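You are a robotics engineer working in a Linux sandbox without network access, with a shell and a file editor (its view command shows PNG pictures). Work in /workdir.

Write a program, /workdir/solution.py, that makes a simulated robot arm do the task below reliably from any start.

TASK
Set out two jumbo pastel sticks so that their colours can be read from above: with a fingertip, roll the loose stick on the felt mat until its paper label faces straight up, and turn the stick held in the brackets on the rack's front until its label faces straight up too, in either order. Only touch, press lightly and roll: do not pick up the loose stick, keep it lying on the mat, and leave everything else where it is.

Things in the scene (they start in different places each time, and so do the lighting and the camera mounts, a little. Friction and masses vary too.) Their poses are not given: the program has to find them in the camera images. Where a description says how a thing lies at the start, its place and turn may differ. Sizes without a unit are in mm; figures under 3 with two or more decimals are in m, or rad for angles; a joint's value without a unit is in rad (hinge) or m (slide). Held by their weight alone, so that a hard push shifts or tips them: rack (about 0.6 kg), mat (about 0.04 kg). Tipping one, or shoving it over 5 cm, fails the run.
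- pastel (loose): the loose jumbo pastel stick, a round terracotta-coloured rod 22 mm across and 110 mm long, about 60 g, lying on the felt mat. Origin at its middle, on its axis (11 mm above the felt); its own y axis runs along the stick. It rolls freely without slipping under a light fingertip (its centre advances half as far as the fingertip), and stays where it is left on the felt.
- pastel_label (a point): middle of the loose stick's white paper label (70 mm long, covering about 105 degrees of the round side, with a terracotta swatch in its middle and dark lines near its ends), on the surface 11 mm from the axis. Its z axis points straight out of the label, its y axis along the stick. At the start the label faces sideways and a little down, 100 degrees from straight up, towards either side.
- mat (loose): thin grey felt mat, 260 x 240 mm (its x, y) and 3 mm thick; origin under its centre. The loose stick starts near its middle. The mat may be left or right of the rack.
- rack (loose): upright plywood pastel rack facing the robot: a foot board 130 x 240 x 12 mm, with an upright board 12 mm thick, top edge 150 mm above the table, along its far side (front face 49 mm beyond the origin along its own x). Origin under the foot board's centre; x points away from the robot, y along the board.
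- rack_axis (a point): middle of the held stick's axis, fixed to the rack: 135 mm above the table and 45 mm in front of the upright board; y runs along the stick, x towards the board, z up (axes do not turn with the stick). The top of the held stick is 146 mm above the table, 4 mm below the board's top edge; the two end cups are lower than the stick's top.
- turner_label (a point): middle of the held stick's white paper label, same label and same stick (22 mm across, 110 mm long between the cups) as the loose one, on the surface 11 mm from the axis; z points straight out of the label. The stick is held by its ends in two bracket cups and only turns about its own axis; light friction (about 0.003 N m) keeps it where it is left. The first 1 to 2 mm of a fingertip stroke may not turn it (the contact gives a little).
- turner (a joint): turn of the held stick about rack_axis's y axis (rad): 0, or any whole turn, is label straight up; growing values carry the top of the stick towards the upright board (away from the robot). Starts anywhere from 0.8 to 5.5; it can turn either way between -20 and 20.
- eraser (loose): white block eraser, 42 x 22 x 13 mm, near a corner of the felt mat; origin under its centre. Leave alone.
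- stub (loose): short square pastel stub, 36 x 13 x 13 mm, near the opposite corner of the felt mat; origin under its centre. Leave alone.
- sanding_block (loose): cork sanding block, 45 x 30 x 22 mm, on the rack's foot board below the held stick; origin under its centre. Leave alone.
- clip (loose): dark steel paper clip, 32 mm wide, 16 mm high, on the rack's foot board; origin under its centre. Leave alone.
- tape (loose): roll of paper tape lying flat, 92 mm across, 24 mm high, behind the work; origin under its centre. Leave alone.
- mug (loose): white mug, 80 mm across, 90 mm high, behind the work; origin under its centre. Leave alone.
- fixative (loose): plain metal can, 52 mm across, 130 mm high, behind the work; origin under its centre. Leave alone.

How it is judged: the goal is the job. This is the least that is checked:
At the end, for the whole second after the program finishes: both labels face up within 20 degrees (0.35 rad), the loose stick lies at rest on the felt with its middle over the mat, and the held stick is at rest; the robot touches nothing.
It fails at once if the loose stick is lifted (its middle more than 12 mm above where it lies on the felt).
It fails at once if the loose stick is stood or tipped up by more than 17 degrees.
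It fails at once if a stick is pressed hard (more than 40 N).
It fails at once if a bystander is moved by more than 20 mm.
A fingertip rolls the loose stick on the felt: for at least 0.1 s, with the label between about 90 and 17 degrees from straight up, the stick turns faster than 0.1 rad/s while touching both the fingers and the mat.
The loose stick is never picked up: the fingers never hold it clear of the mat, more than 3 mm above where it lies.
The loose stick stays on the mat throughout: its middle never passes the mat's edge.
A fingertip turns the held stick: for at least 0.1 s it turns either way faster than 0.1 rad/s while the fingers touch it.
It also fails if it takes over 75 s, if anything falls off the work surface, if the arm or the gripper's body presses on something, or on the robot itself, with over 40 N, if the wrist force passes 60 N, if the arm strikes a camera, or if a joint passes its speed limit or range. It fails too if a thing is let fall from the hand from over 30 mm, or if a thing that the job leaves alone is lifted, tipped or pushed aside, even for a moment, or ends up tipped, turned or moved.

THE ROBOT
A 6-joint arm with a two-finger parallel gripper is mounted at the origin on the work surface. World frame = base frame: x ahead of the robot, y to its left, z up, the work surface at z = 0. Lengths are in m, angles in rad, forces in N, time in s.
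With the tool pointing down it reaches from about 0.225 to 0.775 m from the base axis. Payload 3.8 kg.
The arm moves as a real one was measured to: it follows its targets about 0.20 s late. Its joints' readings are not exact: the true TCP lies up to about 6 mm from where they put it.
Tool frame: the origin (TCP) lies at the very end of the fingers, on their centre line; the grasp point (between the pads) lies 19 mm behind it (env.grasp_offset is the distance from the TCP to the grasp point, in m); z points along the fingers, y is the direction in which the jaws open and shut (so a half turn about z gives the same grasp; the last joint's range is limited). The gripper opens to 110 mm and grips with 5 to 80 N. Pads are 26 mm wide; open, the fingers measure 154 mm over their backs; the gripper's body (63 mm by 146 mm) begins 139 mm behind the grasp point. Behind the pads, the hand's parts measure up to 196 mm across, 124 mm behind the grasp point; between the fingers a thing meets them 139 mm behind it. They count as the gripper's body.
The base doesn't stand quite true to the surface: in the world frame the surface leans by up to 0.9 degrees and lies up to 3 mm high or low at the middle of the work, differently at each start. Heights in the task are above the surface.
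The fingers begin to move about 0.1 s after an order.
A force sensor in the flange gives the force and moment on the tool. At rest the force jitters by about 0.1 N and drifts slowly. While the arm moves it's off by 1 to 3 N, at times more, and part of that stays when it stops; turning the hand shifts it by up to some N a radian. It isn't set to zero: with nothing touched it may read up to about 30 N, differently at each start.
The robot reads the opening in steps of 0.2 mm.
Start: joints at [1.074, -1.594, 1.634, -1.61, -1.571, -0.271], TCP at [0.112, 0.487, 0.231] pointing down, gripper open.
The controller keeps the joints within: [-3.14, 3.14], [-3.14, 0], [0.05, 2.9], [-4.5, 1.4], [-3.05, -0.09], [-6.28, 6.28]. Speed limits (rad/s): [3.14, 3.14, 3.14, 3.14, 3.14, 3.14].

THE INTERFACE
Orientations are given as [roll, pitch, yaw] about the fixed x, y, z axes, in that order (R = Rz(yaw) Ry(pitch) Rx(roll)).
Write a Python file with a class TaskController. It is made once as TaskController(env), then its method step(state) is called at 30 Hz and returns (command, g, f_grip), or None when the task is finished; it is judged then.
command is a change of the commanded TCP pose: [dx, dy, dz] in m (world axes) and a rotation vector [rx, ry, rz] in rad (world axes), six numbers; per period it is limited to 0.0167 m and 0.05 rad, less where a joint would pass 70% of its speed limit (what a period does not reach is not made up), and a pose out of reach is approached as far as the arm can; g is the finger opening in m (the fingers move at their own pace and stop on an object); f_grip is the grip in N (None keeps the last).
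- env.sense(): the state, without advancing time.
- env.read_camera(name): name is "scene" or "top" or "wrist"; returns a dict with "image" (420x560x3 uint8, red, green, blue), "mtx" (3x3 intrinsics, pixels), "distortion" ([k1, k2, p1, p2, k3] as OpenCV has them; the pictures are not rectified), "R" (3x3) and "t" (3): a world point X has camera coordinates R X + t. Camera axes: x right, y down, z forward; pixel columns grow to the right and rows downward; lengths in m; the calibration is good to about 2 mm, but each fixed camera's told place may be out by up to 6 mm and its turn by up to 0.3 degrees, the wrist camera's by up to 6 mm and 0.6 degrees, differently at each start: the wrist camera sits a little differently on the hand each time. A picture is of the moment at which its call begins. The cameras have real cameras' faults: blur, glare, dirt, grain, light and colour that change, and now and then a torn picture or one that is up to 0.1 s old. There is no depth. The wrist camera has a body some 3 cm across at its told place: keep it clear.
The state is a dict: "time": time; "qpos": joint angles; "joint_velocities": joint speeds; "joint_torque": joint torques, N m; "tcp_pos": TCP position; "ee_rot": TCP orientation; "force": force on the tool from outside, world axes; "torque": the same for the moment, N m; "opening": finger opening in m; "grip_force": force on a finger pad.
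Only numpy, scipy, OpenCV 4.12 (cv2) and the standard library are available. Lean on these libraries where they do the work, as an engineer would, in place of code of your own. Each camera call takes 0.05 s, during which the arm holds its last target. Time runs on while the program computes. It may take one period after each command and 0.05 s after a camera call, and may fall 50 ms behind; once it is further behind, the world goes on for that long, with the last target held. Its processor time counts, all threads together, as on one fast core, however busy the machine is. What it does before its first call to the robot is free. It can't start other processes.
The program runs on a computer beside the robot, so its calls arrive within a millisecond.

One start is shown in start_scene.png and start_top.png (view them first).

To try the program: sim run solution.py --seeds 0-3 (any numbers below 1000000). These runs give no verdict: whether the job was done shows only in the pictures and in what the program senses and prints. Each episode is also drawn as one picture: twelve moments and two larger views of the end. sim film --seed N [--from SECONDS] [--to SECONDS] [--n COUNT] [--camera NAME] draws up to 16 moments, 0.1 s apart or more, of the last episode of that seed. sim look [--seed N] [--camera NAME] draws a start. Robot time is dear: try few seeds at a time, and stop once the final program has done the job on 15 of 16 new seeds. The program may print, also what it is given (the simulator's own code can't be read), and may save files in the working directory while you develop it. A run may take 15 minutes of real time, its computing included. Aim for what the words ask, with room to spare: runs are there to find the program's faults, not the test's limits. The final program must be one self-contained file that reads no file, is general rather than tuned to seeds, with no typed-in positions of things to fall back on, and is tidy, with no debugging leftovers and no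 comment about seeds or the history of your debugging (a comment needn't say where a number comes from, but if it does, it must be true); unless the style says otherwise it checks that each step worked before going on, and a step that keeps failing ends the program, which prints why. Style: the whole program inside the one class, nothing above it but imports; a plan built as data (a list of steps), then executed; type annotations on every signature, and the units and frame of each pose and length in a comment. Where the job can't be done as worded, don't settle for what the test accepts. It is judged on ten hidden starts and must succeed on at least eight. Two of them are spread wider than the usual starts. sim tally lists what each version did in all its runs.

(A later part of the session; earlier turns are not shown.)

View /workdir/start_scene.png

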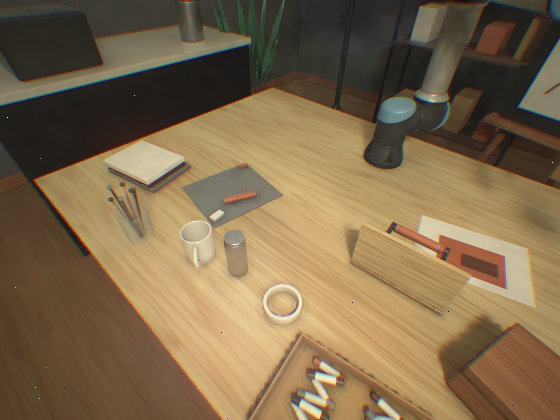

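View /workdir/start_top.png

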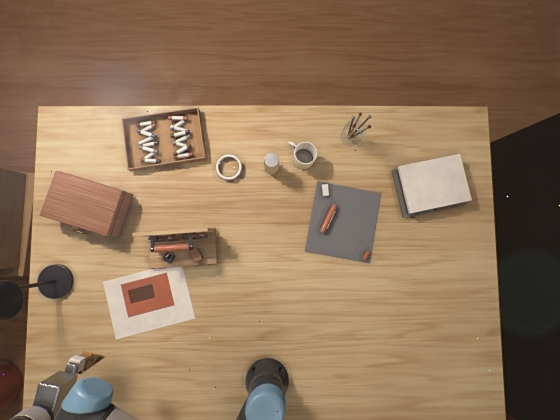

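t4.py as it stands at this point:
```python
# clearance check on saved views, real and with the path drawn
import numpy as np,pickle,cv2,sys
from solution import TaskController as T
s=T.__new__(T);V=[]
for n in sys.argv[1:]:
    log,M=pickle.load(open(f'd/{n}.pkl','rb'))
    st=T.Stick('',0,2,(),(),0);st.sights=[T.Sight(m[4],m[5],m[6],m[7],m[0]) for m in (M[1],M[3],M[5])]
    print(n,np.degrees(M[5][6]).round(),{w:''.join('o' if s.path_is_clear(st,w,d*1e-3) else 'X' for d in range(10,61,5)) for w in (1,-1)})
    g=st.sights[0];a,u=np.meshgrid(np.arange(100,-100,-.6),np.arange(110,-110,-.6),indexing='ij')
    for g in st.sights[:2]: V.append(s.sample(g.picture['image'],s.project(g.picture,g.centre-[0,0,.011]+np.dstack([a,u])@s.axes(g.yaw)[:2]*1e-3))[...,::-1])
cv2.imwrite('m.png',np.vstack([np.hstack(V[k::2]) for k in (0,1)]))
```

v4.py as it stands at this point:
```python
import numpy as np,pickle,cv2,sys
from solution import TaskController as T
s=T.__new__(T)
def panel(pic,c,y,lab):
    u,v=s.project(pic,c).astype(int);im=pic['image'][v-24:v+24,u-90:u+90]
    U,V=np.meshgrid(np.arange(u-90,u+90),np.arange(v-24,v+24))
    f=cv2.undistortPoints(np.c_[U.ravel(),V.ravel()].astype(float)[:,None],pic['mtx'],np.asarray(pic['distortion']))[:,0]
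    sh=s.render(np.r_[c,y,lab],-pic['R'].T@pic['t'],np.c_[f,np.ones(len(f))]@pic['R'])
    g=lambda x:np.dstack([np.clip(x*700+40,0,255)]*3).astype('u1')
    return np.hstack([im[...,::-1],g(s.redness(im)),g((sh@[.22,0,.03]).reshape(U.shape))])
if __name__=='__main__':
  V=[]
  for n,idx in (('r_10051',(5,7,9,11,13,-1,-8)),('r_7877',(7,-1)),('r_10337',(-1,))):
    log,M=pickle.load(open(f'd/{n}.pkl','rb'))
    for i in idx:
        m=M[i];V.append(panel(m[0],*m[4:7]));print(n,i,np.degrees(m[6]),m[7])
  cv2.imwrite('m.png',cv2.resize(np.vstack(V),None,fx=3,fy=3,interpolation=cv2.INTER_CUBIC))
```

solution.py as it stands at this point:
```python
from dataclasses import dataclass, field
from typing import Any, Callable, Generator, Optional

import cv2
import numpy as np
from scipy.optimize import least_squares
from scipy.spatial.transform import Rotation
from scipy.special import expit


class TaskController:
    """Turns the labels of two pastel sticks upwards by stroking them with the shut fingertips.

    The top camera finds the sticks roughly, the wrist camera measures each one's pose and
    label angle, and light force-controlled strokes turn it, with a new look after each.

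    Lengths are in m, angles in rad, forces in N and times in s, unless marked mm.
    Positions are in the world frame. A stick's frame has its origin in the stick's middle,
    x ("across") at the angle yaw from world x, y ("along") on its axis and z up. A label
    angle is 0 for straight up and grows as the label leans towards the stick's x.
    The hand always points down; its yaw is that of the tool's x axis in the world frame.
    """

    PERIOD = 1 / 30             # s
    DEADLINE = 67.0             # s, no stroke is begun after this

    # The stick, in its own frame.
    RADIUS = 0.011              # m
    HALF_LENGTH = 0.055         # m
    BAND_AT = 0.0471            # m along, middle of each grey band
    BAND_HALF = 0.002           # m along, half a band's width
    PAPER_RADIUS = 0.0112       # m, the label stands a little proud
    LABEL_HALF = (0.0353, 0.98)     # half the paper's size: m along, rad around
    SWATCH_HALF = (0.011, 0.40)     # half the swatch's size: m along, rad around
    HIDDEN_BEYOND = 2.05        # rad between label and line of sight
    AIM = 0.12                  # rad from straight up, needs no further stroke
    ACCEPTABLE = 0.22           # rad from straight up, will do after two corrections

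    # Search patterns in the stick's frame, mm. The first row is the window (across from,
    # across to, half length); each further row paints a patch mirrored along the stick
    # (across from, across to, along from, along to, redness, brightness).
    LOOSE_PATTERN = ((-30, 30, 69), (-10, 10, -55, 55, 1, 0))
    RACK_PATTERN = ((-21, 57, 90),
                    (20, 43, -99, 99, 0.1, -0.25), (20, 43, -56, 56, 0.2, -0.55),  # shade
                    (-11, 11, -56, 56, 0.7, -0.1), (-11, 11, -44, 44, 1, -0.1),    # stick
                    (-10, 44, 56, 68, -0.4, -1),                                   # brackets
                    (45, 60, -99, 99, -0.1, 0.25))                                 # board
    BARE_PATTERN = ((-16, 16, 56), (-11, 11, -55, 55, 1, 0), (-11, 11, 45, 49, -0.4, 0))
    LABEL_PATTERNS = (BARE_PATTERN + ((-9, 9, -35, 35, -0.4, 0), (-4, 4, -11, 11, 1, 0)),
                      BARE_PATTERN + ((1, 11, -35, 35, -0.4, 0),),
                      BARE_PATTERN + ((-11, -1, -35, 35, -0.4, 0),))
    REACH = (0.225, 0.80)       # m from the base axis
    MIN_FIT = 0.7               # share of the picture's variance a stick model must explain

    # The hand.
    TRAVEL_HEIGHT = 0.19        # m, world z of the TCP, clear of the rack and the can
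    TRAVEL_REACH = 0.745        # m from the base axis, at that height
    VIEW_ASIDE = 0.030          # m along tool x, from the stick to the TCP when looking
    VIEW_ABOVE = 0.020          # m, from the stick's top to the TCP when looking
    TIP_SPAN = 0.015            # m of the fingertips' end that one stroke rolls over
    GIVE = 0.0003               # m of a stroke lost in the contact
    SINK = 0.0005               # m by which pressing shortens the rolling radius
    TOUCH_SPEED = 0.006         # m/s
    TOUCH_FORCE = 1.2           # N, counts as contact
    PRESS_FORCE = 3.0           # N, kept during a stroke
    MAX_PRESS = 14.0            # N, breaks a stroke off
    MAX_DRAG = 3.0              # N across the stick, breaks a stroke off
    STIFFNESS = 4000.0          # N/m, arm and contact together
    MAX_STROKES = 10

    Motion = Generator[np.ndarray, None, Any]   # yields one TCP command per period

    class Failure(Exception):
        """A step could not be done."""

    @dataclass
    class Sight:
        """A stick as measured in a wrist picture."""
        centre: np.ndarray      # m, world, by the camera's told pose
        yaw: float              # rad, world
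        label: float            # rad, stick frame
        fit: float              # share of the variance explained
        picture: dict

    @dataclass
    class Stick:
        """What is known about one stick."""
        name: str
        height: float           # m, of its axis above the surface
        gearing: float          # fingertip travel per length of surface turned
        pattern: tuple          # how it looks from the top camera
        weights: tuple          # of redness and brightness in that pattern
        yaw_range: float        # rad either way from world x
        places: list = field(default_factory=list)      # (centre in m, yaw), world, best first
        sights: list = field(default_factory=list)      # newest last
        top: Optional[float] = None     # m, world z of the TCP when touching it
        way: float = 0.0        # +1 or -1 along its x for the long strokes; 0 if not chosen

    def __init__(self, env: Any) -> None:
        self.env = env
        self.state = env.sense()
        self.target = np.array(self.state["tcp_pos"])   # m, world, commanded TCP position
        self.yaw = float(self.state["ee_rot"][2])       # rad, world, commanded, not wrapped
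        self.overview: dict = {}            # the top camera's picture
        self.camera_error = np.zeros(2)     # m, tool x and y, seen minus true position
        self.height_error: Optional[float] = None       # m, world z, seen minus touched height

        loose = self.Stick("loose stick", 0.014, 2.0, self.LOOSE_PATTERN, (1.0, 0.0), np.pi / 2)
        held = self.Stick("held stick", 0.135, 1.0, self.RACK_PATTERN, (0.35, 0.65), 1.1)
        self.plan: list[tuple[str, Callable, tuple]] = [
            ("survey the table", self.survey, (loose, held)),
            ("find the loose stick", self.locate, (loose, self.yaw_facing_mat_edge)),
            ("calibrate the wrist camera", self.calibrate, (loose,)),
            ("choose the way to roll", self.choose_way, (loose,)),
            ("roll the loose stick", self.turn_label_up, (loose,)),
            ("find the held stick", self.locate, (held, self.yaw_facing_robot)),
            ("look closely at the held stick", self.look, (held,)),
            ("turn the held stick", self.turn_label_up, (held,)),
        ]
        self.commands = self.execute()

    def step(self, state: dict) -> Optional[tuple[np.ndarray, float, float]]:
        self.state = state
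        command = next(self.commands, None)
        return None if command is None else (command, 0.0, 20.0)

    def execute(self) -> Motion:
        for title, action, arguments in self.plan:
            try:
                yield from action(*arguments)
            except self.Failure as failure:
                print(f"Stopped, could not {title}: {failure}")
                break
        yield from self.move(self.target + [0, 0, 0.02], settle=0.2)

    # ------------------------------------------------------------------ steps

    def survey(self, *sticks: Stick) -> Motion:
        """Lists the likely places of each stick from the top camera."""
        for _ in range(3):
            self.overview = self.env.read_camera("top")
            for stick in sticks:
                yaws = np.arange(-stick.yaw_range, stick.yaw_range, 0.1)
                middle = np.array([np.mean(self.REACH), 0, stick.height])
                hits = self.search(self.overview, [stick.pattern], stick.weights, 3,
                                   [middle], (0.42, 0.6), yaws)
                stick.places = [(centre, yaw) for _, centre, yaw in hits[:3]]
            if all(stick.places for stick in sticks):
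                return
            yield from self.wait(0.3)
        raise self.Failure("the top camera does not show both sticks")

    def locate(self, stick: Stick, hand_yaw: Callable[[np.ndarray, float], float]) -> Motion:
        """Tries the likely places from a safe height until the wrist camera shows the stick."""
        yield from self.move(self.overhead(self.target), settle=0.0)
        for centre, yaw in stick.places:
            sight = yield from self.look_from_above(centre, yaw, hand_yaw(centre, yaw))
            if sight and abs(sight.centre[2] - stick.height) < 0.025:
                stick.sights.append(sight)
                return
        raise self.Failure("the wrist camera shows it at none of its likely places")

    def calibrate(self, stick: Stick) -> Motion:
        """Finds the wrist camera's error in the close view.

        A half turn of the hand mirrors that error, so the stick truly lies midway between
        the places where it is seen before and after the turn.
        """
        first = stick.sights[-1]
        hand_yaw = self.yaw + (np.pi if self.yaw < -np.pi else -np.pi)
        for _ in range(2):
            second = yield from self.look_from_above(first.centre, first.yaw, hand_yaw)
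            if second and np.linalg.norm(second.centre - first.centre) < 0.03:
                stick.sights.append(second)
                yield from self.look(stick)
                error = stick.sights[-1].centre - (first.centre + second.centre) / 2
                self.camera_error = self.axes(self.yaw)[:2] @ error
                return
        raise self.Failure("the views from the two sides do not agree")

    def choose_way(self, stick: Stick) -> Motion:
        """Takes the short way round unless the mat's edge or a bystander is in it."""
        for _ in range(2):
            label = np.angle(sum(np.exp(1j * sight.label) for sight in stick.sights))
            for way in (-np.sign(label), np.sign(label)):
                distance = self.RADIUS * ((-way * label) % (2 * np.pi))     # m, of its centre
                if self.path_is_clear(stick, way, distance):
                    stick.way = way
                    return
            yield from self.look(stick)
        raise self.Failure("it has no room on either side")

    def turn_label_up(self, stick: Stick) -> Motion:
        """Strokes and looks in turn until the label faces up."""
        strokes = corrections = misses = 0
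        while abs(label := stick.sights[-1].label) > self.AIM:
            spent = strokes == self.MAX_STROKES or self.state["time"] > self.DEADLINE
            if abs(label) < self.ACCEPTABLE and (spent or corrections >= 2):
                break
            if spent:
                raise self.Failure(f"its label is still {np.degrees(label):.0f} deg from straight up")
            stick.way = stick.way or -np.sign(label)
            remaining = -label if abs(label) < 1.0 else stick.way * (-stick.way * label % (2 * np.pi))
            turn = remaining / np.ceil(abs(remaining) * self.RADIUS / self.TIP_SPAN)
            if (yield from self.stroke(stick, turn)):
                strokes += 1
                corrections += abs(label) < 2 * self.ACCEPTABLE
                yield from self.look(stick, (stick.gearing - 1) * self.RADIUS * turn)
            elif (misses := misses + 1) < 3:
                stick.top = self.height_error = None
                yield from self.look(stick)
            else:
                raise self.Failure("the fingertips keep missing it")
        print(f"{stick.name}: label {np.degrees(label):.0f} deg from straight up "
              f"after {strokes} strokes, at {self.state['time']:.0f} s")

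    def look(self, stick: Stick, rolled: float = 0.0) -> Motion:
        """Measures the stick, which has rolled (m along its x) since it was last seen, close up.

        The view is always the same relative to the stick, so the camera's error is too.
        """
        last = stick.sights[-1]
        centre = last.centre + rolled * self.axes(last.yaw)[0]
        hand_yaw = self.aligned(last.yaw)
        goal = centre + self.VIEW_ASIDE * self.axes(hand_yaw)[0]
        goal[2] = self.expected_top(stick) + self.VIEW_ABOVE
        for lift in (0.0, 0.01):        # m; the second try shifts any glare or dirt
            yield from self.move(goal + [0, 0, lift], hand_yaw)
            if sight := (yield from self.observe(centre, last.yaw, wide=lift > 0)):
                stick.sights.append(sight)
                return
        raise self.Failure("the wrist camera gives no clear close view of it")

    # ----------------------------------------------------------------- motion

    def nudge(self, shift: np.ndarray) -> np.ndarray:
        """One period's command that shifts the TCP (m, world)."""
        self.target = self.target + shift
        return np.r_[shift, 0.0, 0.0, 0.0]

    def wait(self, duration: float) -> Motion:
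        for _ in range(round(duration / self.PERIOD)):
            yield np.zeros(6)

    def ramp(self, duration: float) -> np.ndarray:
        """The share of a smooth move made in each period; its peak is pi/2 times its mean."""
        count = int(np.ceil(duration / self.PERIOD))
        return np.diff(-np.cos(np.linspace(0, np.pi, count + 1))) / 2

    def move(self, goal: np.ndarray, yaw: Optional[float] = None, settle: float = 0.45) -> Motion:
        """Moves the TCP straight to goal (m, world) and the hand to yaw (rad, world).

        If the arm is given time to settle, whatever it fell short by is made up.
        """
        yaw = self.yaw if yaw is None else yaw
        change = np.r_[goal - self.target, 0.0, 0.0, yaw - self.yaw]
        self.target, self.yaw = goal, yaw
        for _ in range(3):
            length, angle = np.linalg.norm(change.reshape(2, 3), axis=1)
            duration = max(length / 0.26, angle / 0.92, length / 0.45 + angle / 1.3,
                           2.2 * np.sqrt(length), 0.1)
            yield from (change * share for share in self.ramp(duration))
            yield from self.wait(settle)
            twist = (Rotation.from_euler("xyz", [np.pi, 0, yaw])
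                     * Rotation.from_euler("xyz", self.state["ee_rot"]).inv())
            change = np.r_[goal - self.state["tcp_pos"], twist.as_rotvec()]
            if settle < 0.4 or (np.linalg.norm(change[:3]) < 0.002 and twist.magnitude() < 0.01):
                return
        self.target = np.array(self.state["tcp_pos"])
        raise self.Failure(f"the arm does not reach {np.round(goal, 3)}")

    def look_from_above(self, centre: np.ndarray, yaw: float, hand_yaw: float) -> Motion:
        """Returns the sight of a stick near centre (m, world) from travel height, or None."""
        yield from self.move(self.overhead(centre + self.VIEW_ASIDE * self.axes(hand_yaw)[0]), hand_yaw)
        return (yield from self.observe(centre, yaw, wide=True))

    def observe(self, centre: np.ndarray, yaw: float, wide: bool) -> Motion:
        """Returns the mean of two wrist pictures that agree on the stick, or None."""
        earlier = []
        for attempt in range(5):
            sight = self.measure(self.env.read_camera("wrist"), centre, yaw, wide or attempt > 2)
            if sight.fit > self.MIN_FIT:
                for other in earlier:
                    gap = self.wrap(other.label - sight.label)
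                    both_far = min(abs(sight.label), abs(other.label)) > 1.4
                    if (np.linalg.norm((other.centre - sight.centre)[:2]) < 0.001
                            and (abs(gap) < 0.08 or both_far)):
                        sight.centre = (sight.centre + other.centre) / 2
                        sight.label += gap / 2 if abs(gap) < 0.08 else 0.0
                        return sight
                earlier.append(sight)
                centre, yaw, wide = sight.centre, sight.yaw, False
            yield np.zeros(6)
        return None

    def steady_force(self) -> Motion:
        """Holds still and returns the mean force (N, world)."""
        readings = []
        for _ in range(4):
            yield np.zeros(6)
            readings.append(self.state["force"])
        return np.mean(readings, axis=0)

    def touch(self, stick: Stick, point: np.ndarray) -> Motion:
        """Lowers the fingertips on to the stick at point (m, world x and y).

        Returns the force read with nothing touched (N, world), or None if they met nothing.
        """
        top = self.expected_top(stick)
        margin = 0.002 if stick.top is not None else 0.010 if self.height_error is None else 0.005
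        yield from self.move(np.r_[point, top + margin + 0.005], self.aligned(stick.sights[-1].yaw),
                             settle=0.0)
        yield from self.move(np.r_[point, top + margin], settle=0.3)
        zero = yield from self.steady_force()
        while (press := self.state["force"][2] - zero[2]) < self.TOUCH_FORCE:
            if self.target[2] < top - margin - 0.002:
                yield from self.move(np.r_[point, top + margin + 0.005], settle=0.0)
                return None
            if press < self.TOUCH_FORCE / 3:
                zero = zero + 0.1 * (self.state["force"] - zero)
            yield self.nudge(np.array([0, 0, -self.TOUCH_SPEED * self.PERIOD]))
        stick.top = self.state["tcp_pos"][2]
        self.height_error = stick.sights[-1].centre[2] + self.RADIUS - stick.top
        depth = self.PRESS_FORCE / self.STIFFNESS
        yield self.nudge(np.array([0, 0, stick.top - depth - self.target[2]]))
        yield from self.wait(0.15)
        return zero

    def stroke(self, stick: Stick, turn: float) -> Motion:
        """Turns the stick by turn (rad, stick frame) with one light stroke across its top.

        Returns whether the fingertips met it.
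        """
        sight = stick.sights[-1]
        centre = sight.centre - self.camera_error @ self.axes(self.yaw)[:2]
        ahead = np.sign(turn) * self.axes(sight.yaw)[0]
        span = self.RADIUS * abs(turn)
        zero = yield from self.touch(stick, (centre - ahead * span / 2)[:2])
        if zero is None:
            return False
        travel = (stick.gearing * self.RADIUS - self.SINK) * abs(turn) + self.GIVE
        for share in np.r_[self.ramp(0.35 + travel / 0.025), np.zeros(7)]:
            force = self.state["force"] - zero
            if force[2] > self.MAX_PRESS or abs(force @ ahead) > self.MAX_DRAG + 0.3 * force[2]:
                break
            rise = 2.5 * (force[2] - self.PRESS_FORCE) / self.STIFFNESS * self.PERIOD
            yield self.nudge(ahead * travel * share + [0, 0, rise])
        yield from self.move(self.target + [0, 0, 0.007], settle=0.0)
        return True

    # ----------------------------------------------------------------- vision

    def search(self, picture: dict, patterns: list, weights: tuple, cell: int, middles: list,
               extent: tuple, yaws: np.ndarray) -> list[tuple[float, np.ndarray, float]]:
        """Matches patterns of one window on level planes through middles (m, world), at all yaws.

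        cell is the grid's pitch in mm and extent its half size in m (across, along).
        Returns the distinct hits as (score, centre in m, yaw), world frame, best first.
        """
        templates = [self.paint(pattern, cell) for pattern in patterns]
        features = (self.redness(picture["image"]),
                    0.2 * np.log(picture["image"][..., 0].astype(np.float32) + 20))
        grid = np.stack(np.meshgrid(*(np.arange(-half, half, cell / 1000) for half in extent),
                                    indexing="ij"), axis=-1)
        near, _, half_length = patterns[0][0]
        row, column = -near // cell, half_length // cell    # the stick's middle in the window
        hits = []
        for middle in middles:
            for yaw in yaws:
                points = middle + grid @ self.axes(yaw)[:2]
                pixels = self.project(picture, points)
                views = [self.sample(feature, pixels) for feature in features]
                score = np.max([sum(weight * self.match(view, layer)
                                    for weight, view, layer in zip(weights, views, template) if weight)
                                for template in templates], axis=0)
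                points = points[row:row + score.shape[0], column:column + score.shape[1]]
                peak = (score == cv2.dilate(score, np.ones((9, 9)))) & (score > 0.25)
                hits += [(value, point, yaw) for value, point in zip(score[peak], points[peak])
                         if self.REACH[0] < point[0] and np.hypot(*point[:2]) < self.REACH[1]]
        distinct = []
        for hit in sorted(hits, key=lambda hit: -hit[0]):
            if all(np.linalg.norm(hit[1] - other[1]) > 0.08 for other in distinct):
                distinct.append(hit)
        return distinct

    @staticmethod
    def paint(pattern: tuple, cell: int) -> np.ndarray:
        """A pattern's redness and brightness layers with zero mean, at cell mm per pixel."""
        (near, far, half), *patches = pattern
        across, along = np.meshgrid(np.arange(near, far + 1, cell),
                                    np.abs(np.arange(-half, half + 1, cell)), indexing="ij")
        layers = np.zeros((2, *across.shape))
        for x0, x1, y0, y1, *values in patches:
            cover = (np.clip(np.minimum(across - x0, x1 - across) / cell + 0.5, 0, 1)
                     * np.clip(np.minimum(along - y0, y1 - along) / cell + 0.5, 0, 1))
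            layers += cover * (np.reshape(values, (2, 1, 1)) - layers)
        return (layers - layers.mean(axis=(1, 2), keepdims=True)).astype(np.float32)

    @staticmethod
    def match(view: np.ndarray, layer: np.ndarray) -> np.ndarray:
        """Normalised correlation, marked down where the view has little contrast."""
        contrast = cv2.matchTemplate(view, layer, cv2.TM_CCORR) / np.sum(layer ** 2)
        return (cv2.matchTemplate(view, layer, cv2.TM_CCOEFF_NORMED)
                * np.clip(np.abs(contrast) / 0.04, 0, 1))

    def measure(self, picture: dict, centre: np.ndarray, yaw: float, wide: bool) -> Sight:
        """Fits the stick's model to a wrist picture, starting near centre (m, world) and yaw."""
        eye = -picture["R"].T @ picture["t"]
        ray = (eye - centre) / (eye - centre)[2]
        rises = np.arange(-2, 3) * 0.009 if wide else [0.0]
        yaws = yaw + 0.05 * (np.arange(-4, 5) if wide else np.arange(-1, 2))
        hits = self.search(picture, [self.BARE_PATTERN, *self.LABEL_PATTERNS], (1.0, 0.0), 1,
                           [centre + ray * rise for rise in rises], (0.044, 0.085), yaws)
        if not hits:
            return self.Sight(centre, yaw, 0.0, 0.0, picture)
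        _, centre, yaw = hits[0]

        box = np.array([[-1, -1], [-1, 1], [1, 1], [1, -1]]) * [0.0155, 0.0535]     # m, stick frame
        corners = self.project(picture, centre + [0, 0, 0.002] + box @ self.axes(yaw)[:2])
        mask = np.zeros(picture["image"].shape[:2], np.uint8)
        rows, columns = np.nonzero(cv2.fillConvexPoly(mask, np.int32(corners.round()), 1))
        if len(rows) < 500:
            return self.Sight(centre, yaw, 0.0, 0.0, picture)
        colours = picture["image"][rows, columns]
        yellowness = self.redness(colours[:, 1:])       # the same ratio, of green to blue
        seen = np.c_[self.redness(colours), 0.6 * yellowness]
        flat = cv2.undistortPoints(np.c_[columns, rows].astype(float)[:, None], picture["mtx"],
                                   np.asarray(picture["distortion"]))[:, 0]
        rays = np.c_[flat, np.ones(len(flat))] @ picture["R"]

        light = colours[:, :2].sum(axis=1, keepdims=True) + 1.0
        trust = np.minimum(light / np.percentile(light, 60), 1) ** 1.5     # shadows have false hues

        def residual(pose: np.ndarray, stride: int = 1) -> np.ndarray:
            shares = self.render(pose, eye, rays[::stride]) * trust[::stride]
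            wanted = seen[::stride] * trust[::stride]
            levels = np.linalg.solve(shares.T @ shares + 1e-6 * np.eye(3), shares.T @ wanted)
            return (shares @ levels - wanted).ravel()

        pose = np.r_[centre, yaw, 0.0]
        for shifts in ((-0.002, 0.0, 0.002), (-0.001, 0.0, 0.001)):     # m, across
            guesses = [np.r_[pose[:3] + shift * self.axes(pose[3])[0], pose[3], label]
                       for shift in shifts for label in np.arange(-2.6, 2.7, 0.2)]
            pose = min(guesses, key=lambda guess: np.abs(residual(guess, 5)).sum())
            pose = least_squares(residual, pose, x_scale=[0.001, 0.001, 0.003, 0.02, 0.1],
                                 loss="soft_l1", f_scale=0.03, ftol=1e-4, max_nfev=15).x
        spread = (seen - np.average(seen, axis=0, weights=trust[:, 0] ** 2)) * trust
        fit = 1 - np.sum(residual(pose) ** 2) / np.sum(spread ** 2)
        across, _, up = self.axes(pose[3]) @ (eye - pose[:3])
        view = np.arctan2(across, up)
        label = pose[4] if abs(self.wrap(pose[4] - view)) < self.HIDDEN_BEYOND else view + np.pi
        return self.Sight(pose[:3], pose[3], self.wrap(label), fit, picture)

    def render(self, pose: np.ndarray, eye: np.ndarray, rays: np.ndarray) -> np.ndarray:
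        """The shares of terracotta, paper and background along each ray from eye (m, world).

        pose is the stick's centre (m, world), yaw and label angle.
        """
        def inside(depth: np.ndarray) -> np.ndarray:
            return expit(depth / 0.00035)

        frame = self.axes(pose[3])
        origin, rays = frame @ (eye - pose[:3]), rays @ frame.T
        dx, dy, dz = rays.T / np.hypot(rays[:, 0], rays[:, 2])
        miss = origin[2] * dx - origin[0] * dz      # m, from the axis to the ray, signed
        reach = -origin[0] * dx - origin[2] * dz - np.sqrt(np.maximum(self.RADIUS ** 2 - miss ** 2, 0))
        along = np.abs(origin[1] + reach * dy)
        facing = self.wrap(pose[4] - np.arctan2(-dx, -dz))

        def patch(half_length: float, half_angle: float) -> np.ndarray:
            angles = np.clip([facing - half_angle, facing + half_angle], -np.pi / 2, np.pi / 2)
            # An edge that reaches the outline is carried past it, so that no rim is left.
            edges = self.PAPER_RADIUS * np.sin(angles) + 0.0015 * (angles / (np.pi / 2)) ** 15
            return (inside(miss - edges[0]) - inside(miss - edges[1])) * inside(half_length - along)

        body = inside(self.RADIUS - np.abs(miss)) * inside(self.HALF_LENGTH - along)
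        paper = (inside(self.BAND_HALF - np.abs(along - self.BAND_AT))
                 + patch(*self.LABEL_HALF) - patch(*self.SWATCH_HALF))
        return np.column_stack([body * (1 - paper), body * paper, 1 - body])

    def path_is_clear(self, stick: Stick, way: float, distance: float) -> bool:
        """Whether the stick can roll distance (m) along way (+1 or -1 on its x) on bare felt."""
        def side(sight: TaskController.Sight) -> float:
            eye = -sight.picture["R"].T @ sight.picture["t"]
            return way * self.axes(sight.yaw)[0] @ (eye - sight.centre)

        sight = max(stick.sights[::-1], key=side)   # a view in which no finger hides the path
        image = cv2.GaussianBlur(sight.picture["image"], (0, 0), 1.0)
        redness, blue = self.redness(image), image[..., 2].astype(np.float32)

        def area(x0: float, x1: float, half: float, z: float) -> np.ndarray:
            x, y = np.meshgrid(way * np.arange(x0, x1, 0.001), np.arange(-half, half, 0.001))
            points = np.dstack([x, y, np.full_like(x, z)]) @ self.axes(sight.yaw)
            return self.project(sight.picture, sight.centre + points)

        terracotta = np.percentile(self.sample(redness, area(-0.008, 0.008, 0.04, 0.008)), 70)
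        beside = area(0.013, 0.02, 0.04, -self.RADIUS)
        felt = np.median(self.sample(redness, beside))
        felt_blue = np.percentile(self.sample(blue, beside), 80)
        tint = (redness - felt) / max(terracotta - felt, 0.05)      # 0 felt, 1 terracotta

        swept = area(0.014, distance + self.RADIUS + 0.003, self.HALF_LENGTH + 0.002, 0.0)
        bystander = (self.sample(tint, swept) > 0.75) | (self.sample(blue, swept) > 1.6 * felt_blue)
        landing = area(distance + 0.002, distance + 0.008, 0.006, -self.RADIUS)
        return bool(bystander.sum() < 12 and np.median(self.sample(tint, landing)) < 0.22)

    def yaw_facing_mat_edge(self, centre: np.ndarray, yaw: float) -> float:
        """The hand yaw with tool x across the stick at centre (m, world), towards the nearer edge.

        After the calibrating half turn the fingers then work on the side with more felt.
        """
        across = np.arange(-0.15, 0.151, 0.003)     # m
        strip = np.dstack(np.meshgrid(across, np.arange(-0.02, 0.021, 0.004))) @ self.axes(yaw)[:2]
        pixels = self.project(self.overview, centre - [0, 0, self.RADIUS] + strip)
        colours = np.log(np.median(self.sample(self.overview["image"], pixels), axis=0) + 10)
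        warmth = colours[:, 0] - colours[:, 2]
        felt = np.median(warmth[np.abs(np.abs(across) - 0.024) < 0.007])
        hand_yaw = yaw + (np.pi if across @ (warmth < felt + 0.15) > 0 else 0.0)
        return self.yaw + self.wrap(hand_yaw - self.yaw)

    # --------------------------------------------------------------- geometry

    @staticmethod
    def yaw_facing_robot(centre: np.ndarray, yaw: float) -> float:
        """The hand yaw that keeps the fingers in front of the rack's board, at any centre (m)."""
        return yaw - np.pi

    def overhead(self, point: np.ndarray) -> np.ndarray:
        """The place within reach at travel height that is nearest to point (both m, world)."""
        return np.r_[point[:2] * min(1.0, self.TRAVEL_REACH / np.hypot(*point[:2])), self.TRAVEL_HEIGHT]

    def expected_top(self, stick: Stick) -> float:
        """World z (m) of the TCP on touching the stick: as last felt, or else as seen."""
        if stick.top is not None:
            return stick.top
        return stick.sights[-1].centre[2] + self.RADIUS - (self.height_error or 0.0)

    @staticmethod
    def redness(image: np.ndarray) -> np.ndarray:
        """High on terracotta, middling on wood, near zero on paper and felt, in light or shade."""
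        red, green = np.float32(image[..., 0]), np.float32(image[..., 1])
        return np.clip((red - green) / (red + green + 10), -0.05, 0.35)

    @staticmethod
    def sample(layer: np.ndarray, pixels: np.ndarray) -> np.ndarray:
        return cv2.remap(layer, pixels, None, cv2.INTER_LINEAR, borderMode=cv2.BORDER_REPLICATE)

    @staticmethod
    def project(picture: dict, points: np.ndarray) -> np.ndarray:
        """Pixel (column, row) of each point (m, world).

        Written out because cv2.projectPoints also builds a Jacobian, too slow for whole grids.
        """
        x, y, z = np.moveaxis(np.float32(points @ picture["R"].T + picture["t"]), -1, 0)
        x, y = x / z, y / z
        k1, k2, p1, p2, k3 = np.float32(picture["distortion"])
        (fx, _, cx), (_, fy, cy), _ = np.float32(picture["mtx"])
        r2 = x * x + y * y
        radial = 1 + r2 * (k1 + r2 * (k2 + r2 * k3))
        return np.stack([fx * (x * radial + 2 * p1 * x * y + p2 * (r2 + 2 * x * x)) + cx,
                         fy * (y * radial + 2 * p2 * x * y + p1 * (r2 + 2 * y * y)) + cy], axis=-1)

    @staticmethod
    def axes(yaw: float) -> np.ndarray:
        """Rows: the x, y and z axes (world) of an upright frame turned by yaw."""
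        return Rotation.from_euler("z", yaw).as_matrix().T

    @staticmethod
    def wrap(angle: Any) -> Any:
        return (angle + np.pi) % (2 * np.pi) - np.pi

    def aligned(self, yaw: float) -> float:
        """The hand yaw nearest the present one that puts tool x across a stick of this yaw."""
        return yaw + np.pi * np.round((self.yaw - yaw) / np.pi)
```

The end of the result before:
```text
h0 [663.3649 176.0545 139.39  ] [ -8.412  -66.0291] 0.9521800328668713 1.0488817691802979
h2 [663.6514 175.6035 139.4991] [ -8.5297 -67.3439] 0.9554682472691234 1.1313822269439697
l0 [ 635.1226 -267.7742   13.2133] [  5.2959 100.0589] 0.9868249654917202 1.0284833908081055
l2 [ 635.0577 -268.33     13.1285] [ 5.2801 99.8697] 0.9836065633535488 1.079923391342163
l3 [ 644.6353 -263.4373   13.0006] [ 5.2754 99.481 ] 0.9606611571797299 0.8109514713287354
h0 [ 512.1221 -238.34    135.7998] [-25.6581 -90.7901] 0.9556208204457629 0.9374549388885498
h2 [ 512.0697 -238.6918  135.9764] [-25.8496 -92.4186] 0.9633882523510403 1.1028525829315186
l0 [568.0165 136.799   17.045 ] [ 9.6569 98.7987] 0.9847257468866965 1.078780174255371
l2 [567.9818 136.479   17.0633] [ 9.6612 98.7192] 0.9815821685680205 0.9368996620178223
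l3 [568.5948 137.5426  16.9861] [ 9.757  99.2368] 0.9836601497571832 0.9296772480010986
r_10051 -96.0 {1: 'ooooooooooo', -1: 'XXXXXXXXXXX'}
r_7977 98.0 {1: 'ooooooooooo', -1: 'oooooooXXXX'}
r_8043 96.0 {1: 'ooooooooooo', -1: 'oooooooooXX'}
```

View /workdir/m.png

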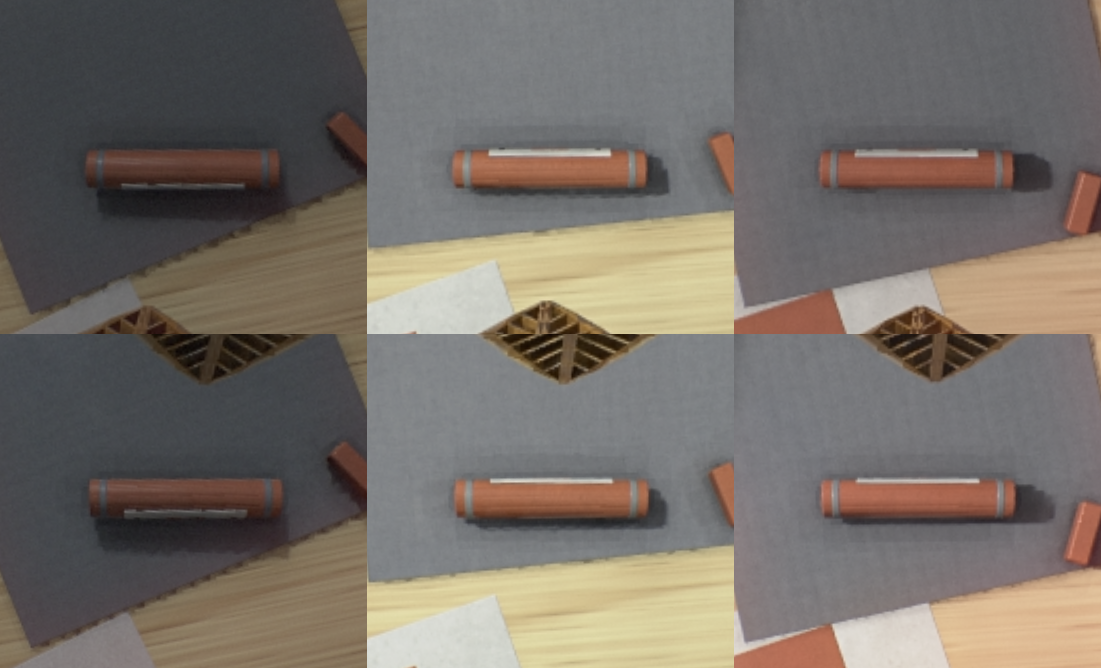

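```bash
cd /workdir; python3 - <<'E'
s=open('solution.py').read()
def rep(a,b):
    global s
    assert s.count(a)==1,a
    s=s.replace(a,b)
def between(a,b,new):
    global s
    i=s.index(a);j=s.index(b,i);s=s[:i]+new+s[j:]
rep("yield from action(*arguments)","yield from action(*arguments) or ()")
between("    def choose_way(","    def turn_label_up",'''    def choose_way(self, stick: Stick) -> None:
        """Takes the short way round unless the mat's edge or a bystander is in it.

        Only what shows in both views from above counts, since glare and dirt turn with the hand.
        """
        label = np.angle(sum(np.exp(1j * sight.label) for sight in stick.sights))
        for way in (-np.sign(label), np.sign(label)):
            distance = self.RADIUS * (-way * label % (2 * np.pi))       # m, of its centre
            if any(self.path_is_clear(sight, way, distance) for sight in stick.sights[:2]):
                stick.way = way
                return
        raise self.Failure("it has no room on either side")

''')
between("    def path_is_clear(","    def yaw_facing_mat_edge",'''    def path_is_clear(self, sight: Sight, way: float, distance: float) -> bool:
        """Whether the stick can roll distance (m) along way (+1 or -1 on its x) on bare felt."""
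        image = cv2.GaussianBlur(np.float32(sight.picture["image"]), (0, 0), 1.0)

        def area(x0: float, x1: float, half: float, z: float) -> np.ndarray:
            """Redness, warmth and blue over a level rectangle (m, stick frame, x along way)."""
            x, y = np.meshgrid(way * np.arange(x0, x1, 0.001), np.arange(-half, half, 0.001))
            points = sight.centre + np.dstack([x, y, np.full_like(x, z)]) @ self.axes(sight.yaw)
            colours = self.sample(image, self.project(sight.picture, points)).reshape(-1, 3)
            red, _, blue = colours.T
            return np.array([self.redness(colours), (red - blue) / (red + blue + 40), blue])

        terracotta = np.percentile(area(-0.008, 0.008, 0.04, 0.008)[0], 70)
        beside = np.hstack([area(-0.035, -0.016, 0.04, -self.RADIUS),
                            area(0.016, 0.035, 0.04, -self.RADIUS)])
        felt_redness, felt_warmth, _ = np.median(beside, axis=1)
        bright = 1.5 * np.percentile(beside[2], 75)

        redness, warmth, blue = area(0.014, distance + self.RADIUS + 0.003, self.HALF_LENGTH + 0.002, 0.0)
        stub = redness > 0.25 * felt_redness + 0.75 * terracotta
        eraser = (blue > bright) & (warmth < felt_warmth + 0.09)
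        _, warmth, blue = np.median(area(distance + 0.003, distance + 0.009, 0.006, -self.RADIUS), axis=1)
        return bool(np.sum(stub | eraser) < 12 and warmth < felt_warmth + 0.09 and blue < bright)

''')
open('solution.py','w').write(s)
E
cat > t4.py <<'E'
import numpy as np,pickle,cv2,sys
from solution import TaskController as T
s=T.__new__(T)
for n in sys.argv[1:]:
    log,M=pickle.load(open(f'd/{n}.pkl','rb'))
    for du in (0,-.035):
      S=[T.Sight(m[4]+du*s.axes(m[5])[1],m[5],m[6],m[7],m[0]) for m in (M[1],M[3])]
      print(n,du,{w:[''.join('o' if s.path_is_clear(g,w,d*1e-3) else 'X' for d in range(10,61,5)) for g in S] for w in (1,-1)})
E
python3 t4.py r_10051 r_7977 r_8043; cat solution.py dev_tail.py > dev.py; sim run dev.py --seeds 4-7
```

```text
r_10051 0 {1: ['ooooooooooo', 'ooooooooooo'], -1: ['oooooooXXXX', 'oooooooXXXX']}
r_10051 -0.035 {1: ['XXXXXXXXXXX', 'XXXXXXXXXXX'], -1: ['oooooXXXXXX', 'ooooXXXXXXX']}
r_7977 0 {1: ['ooooooooooo', 'ooooooooooo'], -1: ['oooooXXXXXX', 'oooooXXXXXX']}
r_7977 -0.035 {1: ['ooooooooooo', 'ooooooooooo'], -1: ['ooooXXXXXXX', 'ooooXXXXXXX']}
r_8043 0 {1: ['ooooooooooo', 'ooooooooooo'], -1: ['ooooooooXXX', 'oooooooooXX']}
r_8043 -0.035 {1: ['ooooooooooo', 'ooooooooooo'], -1: ['XXXXXXXXXXX', 'XXXXXXXXXXX']}
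seed 4: ran (44.16 s, 2.04 s of it while the program computed)
  peaks (forces smoothed over 0.04 s; joint_speed as a share of its limit): {'wrist_N': 3.33, 'joint_speed': 0.65}
  printed:
    5.4 look [ 537.1 -385.8   16.8] [ 28.4 101. ] 0.98 e0.1
    9.5 look [ 537.1 -386.    16.2] [ 28.3 101. ] 0.97 e0.0
    11.0 look [ 538.  -385.4   16.4] [ 28.3 102. ] 0.98 e0.3
         stroke -51 top 32.28 herr -4.9 Fz 1.9 2.6 3.5 drag -0.2 1.1 n=42
    16.0 look [ 529.2 -390.1   16.5] [28.3 50.1] 0.98 e0.2
         stroke -50 top 32.18 herr -4.6 Fz 2.0 2.7 3.3 drag -0.3 0.7 n=42
    20.6 look [ 520.3 -394.9   16.8] [28.3 -2.2] 0.98 e0.2
    loose stick: label -2 deg from straight up after 2 strokes, at 21 s
    24.4 look [610.7 139.1 135.5] [   5.  -170.7] 0.95 e0.2
    25.4 look [610.  139.  135.5] [   5.1 -169.2] 0.95 e0.1
         stroke 56 top 151.24 herr -4.7 Fz 1.7 2.5 3.1 drag -1.0 -0.2 n=32
    29.9 look [609.9 139.  135.5] [   5.1 -169.3] 0.95 e0.2
         stroke 56 top 151.09 herr -4.5 Fz 1.9 2.6 3.0 drag -1.3 -0.1 n=32
    34.0 look [609.8 139.  135.6] [  5.2 -94.1] 0.96 e0.2
         stroke 47 top 151.13 herr -4.5 Fz 2.3 2.6 3.1 drag -0.7 0.1 n=30
    38.0 look [609.9 139.  135.8] [  5.2 -49.1] 0.97 e0.2
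         stroke 49 top 150.99 herr -4.2 Fz 2.5 2.8 3.2 drag -0.8 -0.0 n=30
    42.1 look [610.2 139.1 135.6] [5.2 1.7] 0.96 e0.2
    held stick: label 2 deg from straight up after 4 strokes, at 42 s
    r_13398 cam err [-1. -0.] end 42.9
seed 5: ran (42.45 s, 2.17 s of it while the program computed)
  peaks (forces smoothed over 0.04 s; joint_speed as a share of its limit): {'wrist_N': 3.24, 'joint_speed': 0.54}
  printed:
    3.8 look [600.4 185.2  16. ] [74.7 99.7] 0.96 e0.2
    8.0 look [593.9 178.7  16. ] [ 74.7 101.2] 0.97 e0.0
    9.5 look [593.8 179.3  16.3] [ 74.8 101.1] 0.96 e0.3
         stroke -51 top 29.72 herr -2.4 Fz 1.7 2.3 2.8 drag -0.3 0.7 n=42
    14.8 look [591.3 169.9  16.4] [74.9 49.8] 0.97 e0.2
         stroke -50 top 29.20 herr -1.8 Fz 1.6 2.8 3.6 drag -0.3 0.8 n=42
    19.4 look [588.7 160.2  16.2] [74.9 -1.8] 0.96 e0.2
    loose stick: label -2 deg from straight up after 2 strokes, at 19 s
    22.8 look [ 485.4 -105.8  133.3] [ -22.9 -171.6] 0.94 e0.1
    23.9 look [ 485.5 -105.6  133.3] [ -22.9 -169.2] 0.95 e0.2
         stroke 56 top 146.49 herr -2.2 Fz 2.1 2.7 3.4 drag -1.4 -0.2 n=32
    28.3 look [ 485.1 -105.5  133.4] [ -22.9 -169.1] 0.95 e0.2
         stroke 56 top 146.68 herr -2.2 Fz 2.2 2.5 3.0 drag -0.6 0.1 n=32
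    32.4 look [ 485.1 -105.5  133.5] [-22.7 -78.2] 0.97 e0.2
         stroke 39 top 146.67 herr -2.2 Fz 2.2 2.5 2.9 drag -0.9 -0.1 n=28
    36.4 look [ 484.9 -105.4  133.4] [-22.8 -37.4] 0.97 e0.2
         stroke 37 top 146.47 herr -2.1 Fz 2.4 2.6 3.2 drag -1.0 -0.1 n=28
    40.5 look [ 485.1 -105.5  133.3] [-22.7   2.9] 0.96 e0.2
    held stick: label 3 deg from straight up after 4 strokes, at 40 s
    r_21076 cam err [-3.4  2.6] end 41.1
seed 6: ran (35.46 s, 4.36 s of it while the program computed)
  peaks (forces smoothed over 0.04 s; joint_speed as a share of its limit): {'wrist_N': 3.07, 'joint_speed': 0.55}
  printed:
       lowfit 0.74
       lowfit 0.73
    4.1 look [467.4 273.2  25.1] [ 6.5 96. ] 0.73 e0.1
       lowfit 0.77
       lowfit 0.78
    8.2 look [464.8 269.7  25.3] [ 6.2 99.7] 0.78 e0.0
    9.7 look [464.8 269.8  25.4] [ 6.7 99.3] 0.88 e0.2
         stroke -50 top 31.62 herr 4.8 Fz 2.5 3.0 3.5 drag -0.2 0.9 n=42
    16.4 look [454.9 268.9  25.1] [ 6.5 52.5] 0.90 e0.2
         stroke -53 top 31.65 herr 4.5 Fz 2.4 3.0 3.6 drag -0.4 0.7 n=43
    20.9 look [444.  267.6  25.2] [ 6.5 -0.4] 0.82 e0.2
    loose stick: label -0 deg from straight up after 2 strokes, at 21 s
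       lowfit 0.67
       lowfit 0.67
       lowfit 0.69
       lowfit 0.68
       lowfit 0.69
       NO SIGHT
       lowfit 0.22
       lowfit 0.22
       lowfit 0.22
       lowfit 0.22
       lowfit 0.22
       NO SIGHT
       lowfit 0.59
       lowfit 0.69
       lowfit 0.59
       NO SIGHT
    Stopped, could not find the held stick: the wrist camera shows it at none of its likely places
    r_8537 cam err [1.4 1.5] end 34.2
seed 7: ran (35.93 s, 1.99 s of it while the program computed)
  peaks (forces smoothed over 0.04 s; joint_speed as a share of its limit): {'wrist_N': 3.35, 'joint_speed': 0.52}
  printed:
    4.2 look [625.9  80.6  20.6] [-8.4 96.4] 0.98 e0.1
    8.3 look [621.7  82.6  21.3] [-8.2 97.7] 0.98 e0.0
    9.9 look [622.5  83.4  21.5] [-8.1 98.9] 0.99 e0.2
         stroke -49 top 30.71 herr 1.7 Fz 1.7 2.4 3.0 drag -0.6 0.5 n=42
    16.1 look [612.8  84.8  21.5] [-8.  50.8] 0.99 e0.2
         stroke -51 top 30.40 herr 2.1 Fz 2.0 2.8 3.5 drag -0.5 1.2 n=42
    20.7 look [602.8  86.2  21.2] [-8.1 -4.3] 0.98 e0.2
    loose stick: label -4 deg from straight up after 2 strokes, at 21 s
    24.2 look [ 605.2 -305.5  137.4] [ -5.9 114. ] 0.95 e0.2
    25.2 look [ 605.4 -305.3  137.8] [ -5.9 114.5] 0.95 e0.2
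         stroke -57 top 147.39 herr 1.4 Fz 1.9 2.6 3.0 drag -0.2 1.0 n=32
    29.7 look [ 605.5 -305.3  137.8] [-5.8 60.3] 0.97 e0.2
         stroke -60 top 147.28 herr 1.5 Fz 2.1 2.7 3.3 drag -0.3 0.9 n=33
    34.0 look [ 604.8 -305.3  137.9] [-5.7 -0.7] 0.96 e0.2
    held stick: label -1 deg from straight up after 2 strokes, at 34 s
    r_8710 cam err [ 1.5 -1.6] end 34.6
seed 4 drawn, picture: /workdir/pics/film_21_4.png
seed 5 drawn, picture: /workdir/pics/film_21_5.png
seed 6 drawn, picture: /workdir/pics/film_21_6.png
seed 7 drawn, picture: /workdir/pics/film_21_7.png
4 run
```

```bash
cd /workdir; cat > v5.py <<'E'
from v4 import *
log,M=pickle.load(open(f'd/{sys.argv[1]}.pkl','rb'));idx=[int(i) for i in sys.argv[2:]]
A=cv2.resize(np.vstack([panel(M[i][0],*M[i][4:7]) for i in idx]),None,fx=3,fy=3,interpolation=cv2.INTER_CUBIC)
B=np.hstack([cv2.resize(M[i][0]['image'][...,::-1],(540,405)) for i in idx[-3:]])
for i in idx: print(i,M[i][4],np.degrees(M[i][5:7]),M[i][7])
cv2.imwrite('m.png',np.vstack([A,B]))
E
python3 v5.py r_8537 0 4 8 10 11 15 20
```

View /workdir/m.png

```text
0 [0.46736725 0.27326737 0.02473626] [ 6.4591191 96.465273 ] 0.735413526825788
4 [0.46480455 0.26984269 0.02535419] [ 6.68737391 99.37569038] 0.8764998237134338
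8 [0.44396361 0.26756843 0.02525385] [ 6.5867751 -0.069614 ] 0.8159293731289623
10 [ 0.55497819 -0.12052932  0.14071439] [  1.03385367 -87.49388034] 0.6723000381161058
11 [ 0.55567954 -0.12024291  0.14301615] [  0.9394619  -89.46222232] 0.673235561999993
15 [0.45759539 0.25846952 0.12262506] [  8.17829308 -76.26576724] 0.21811665510167222
20 [ 0.59055515 -0.55959163  0.07518903] [ 11.34318372 -60.96164586] 0.8719170709031097
```

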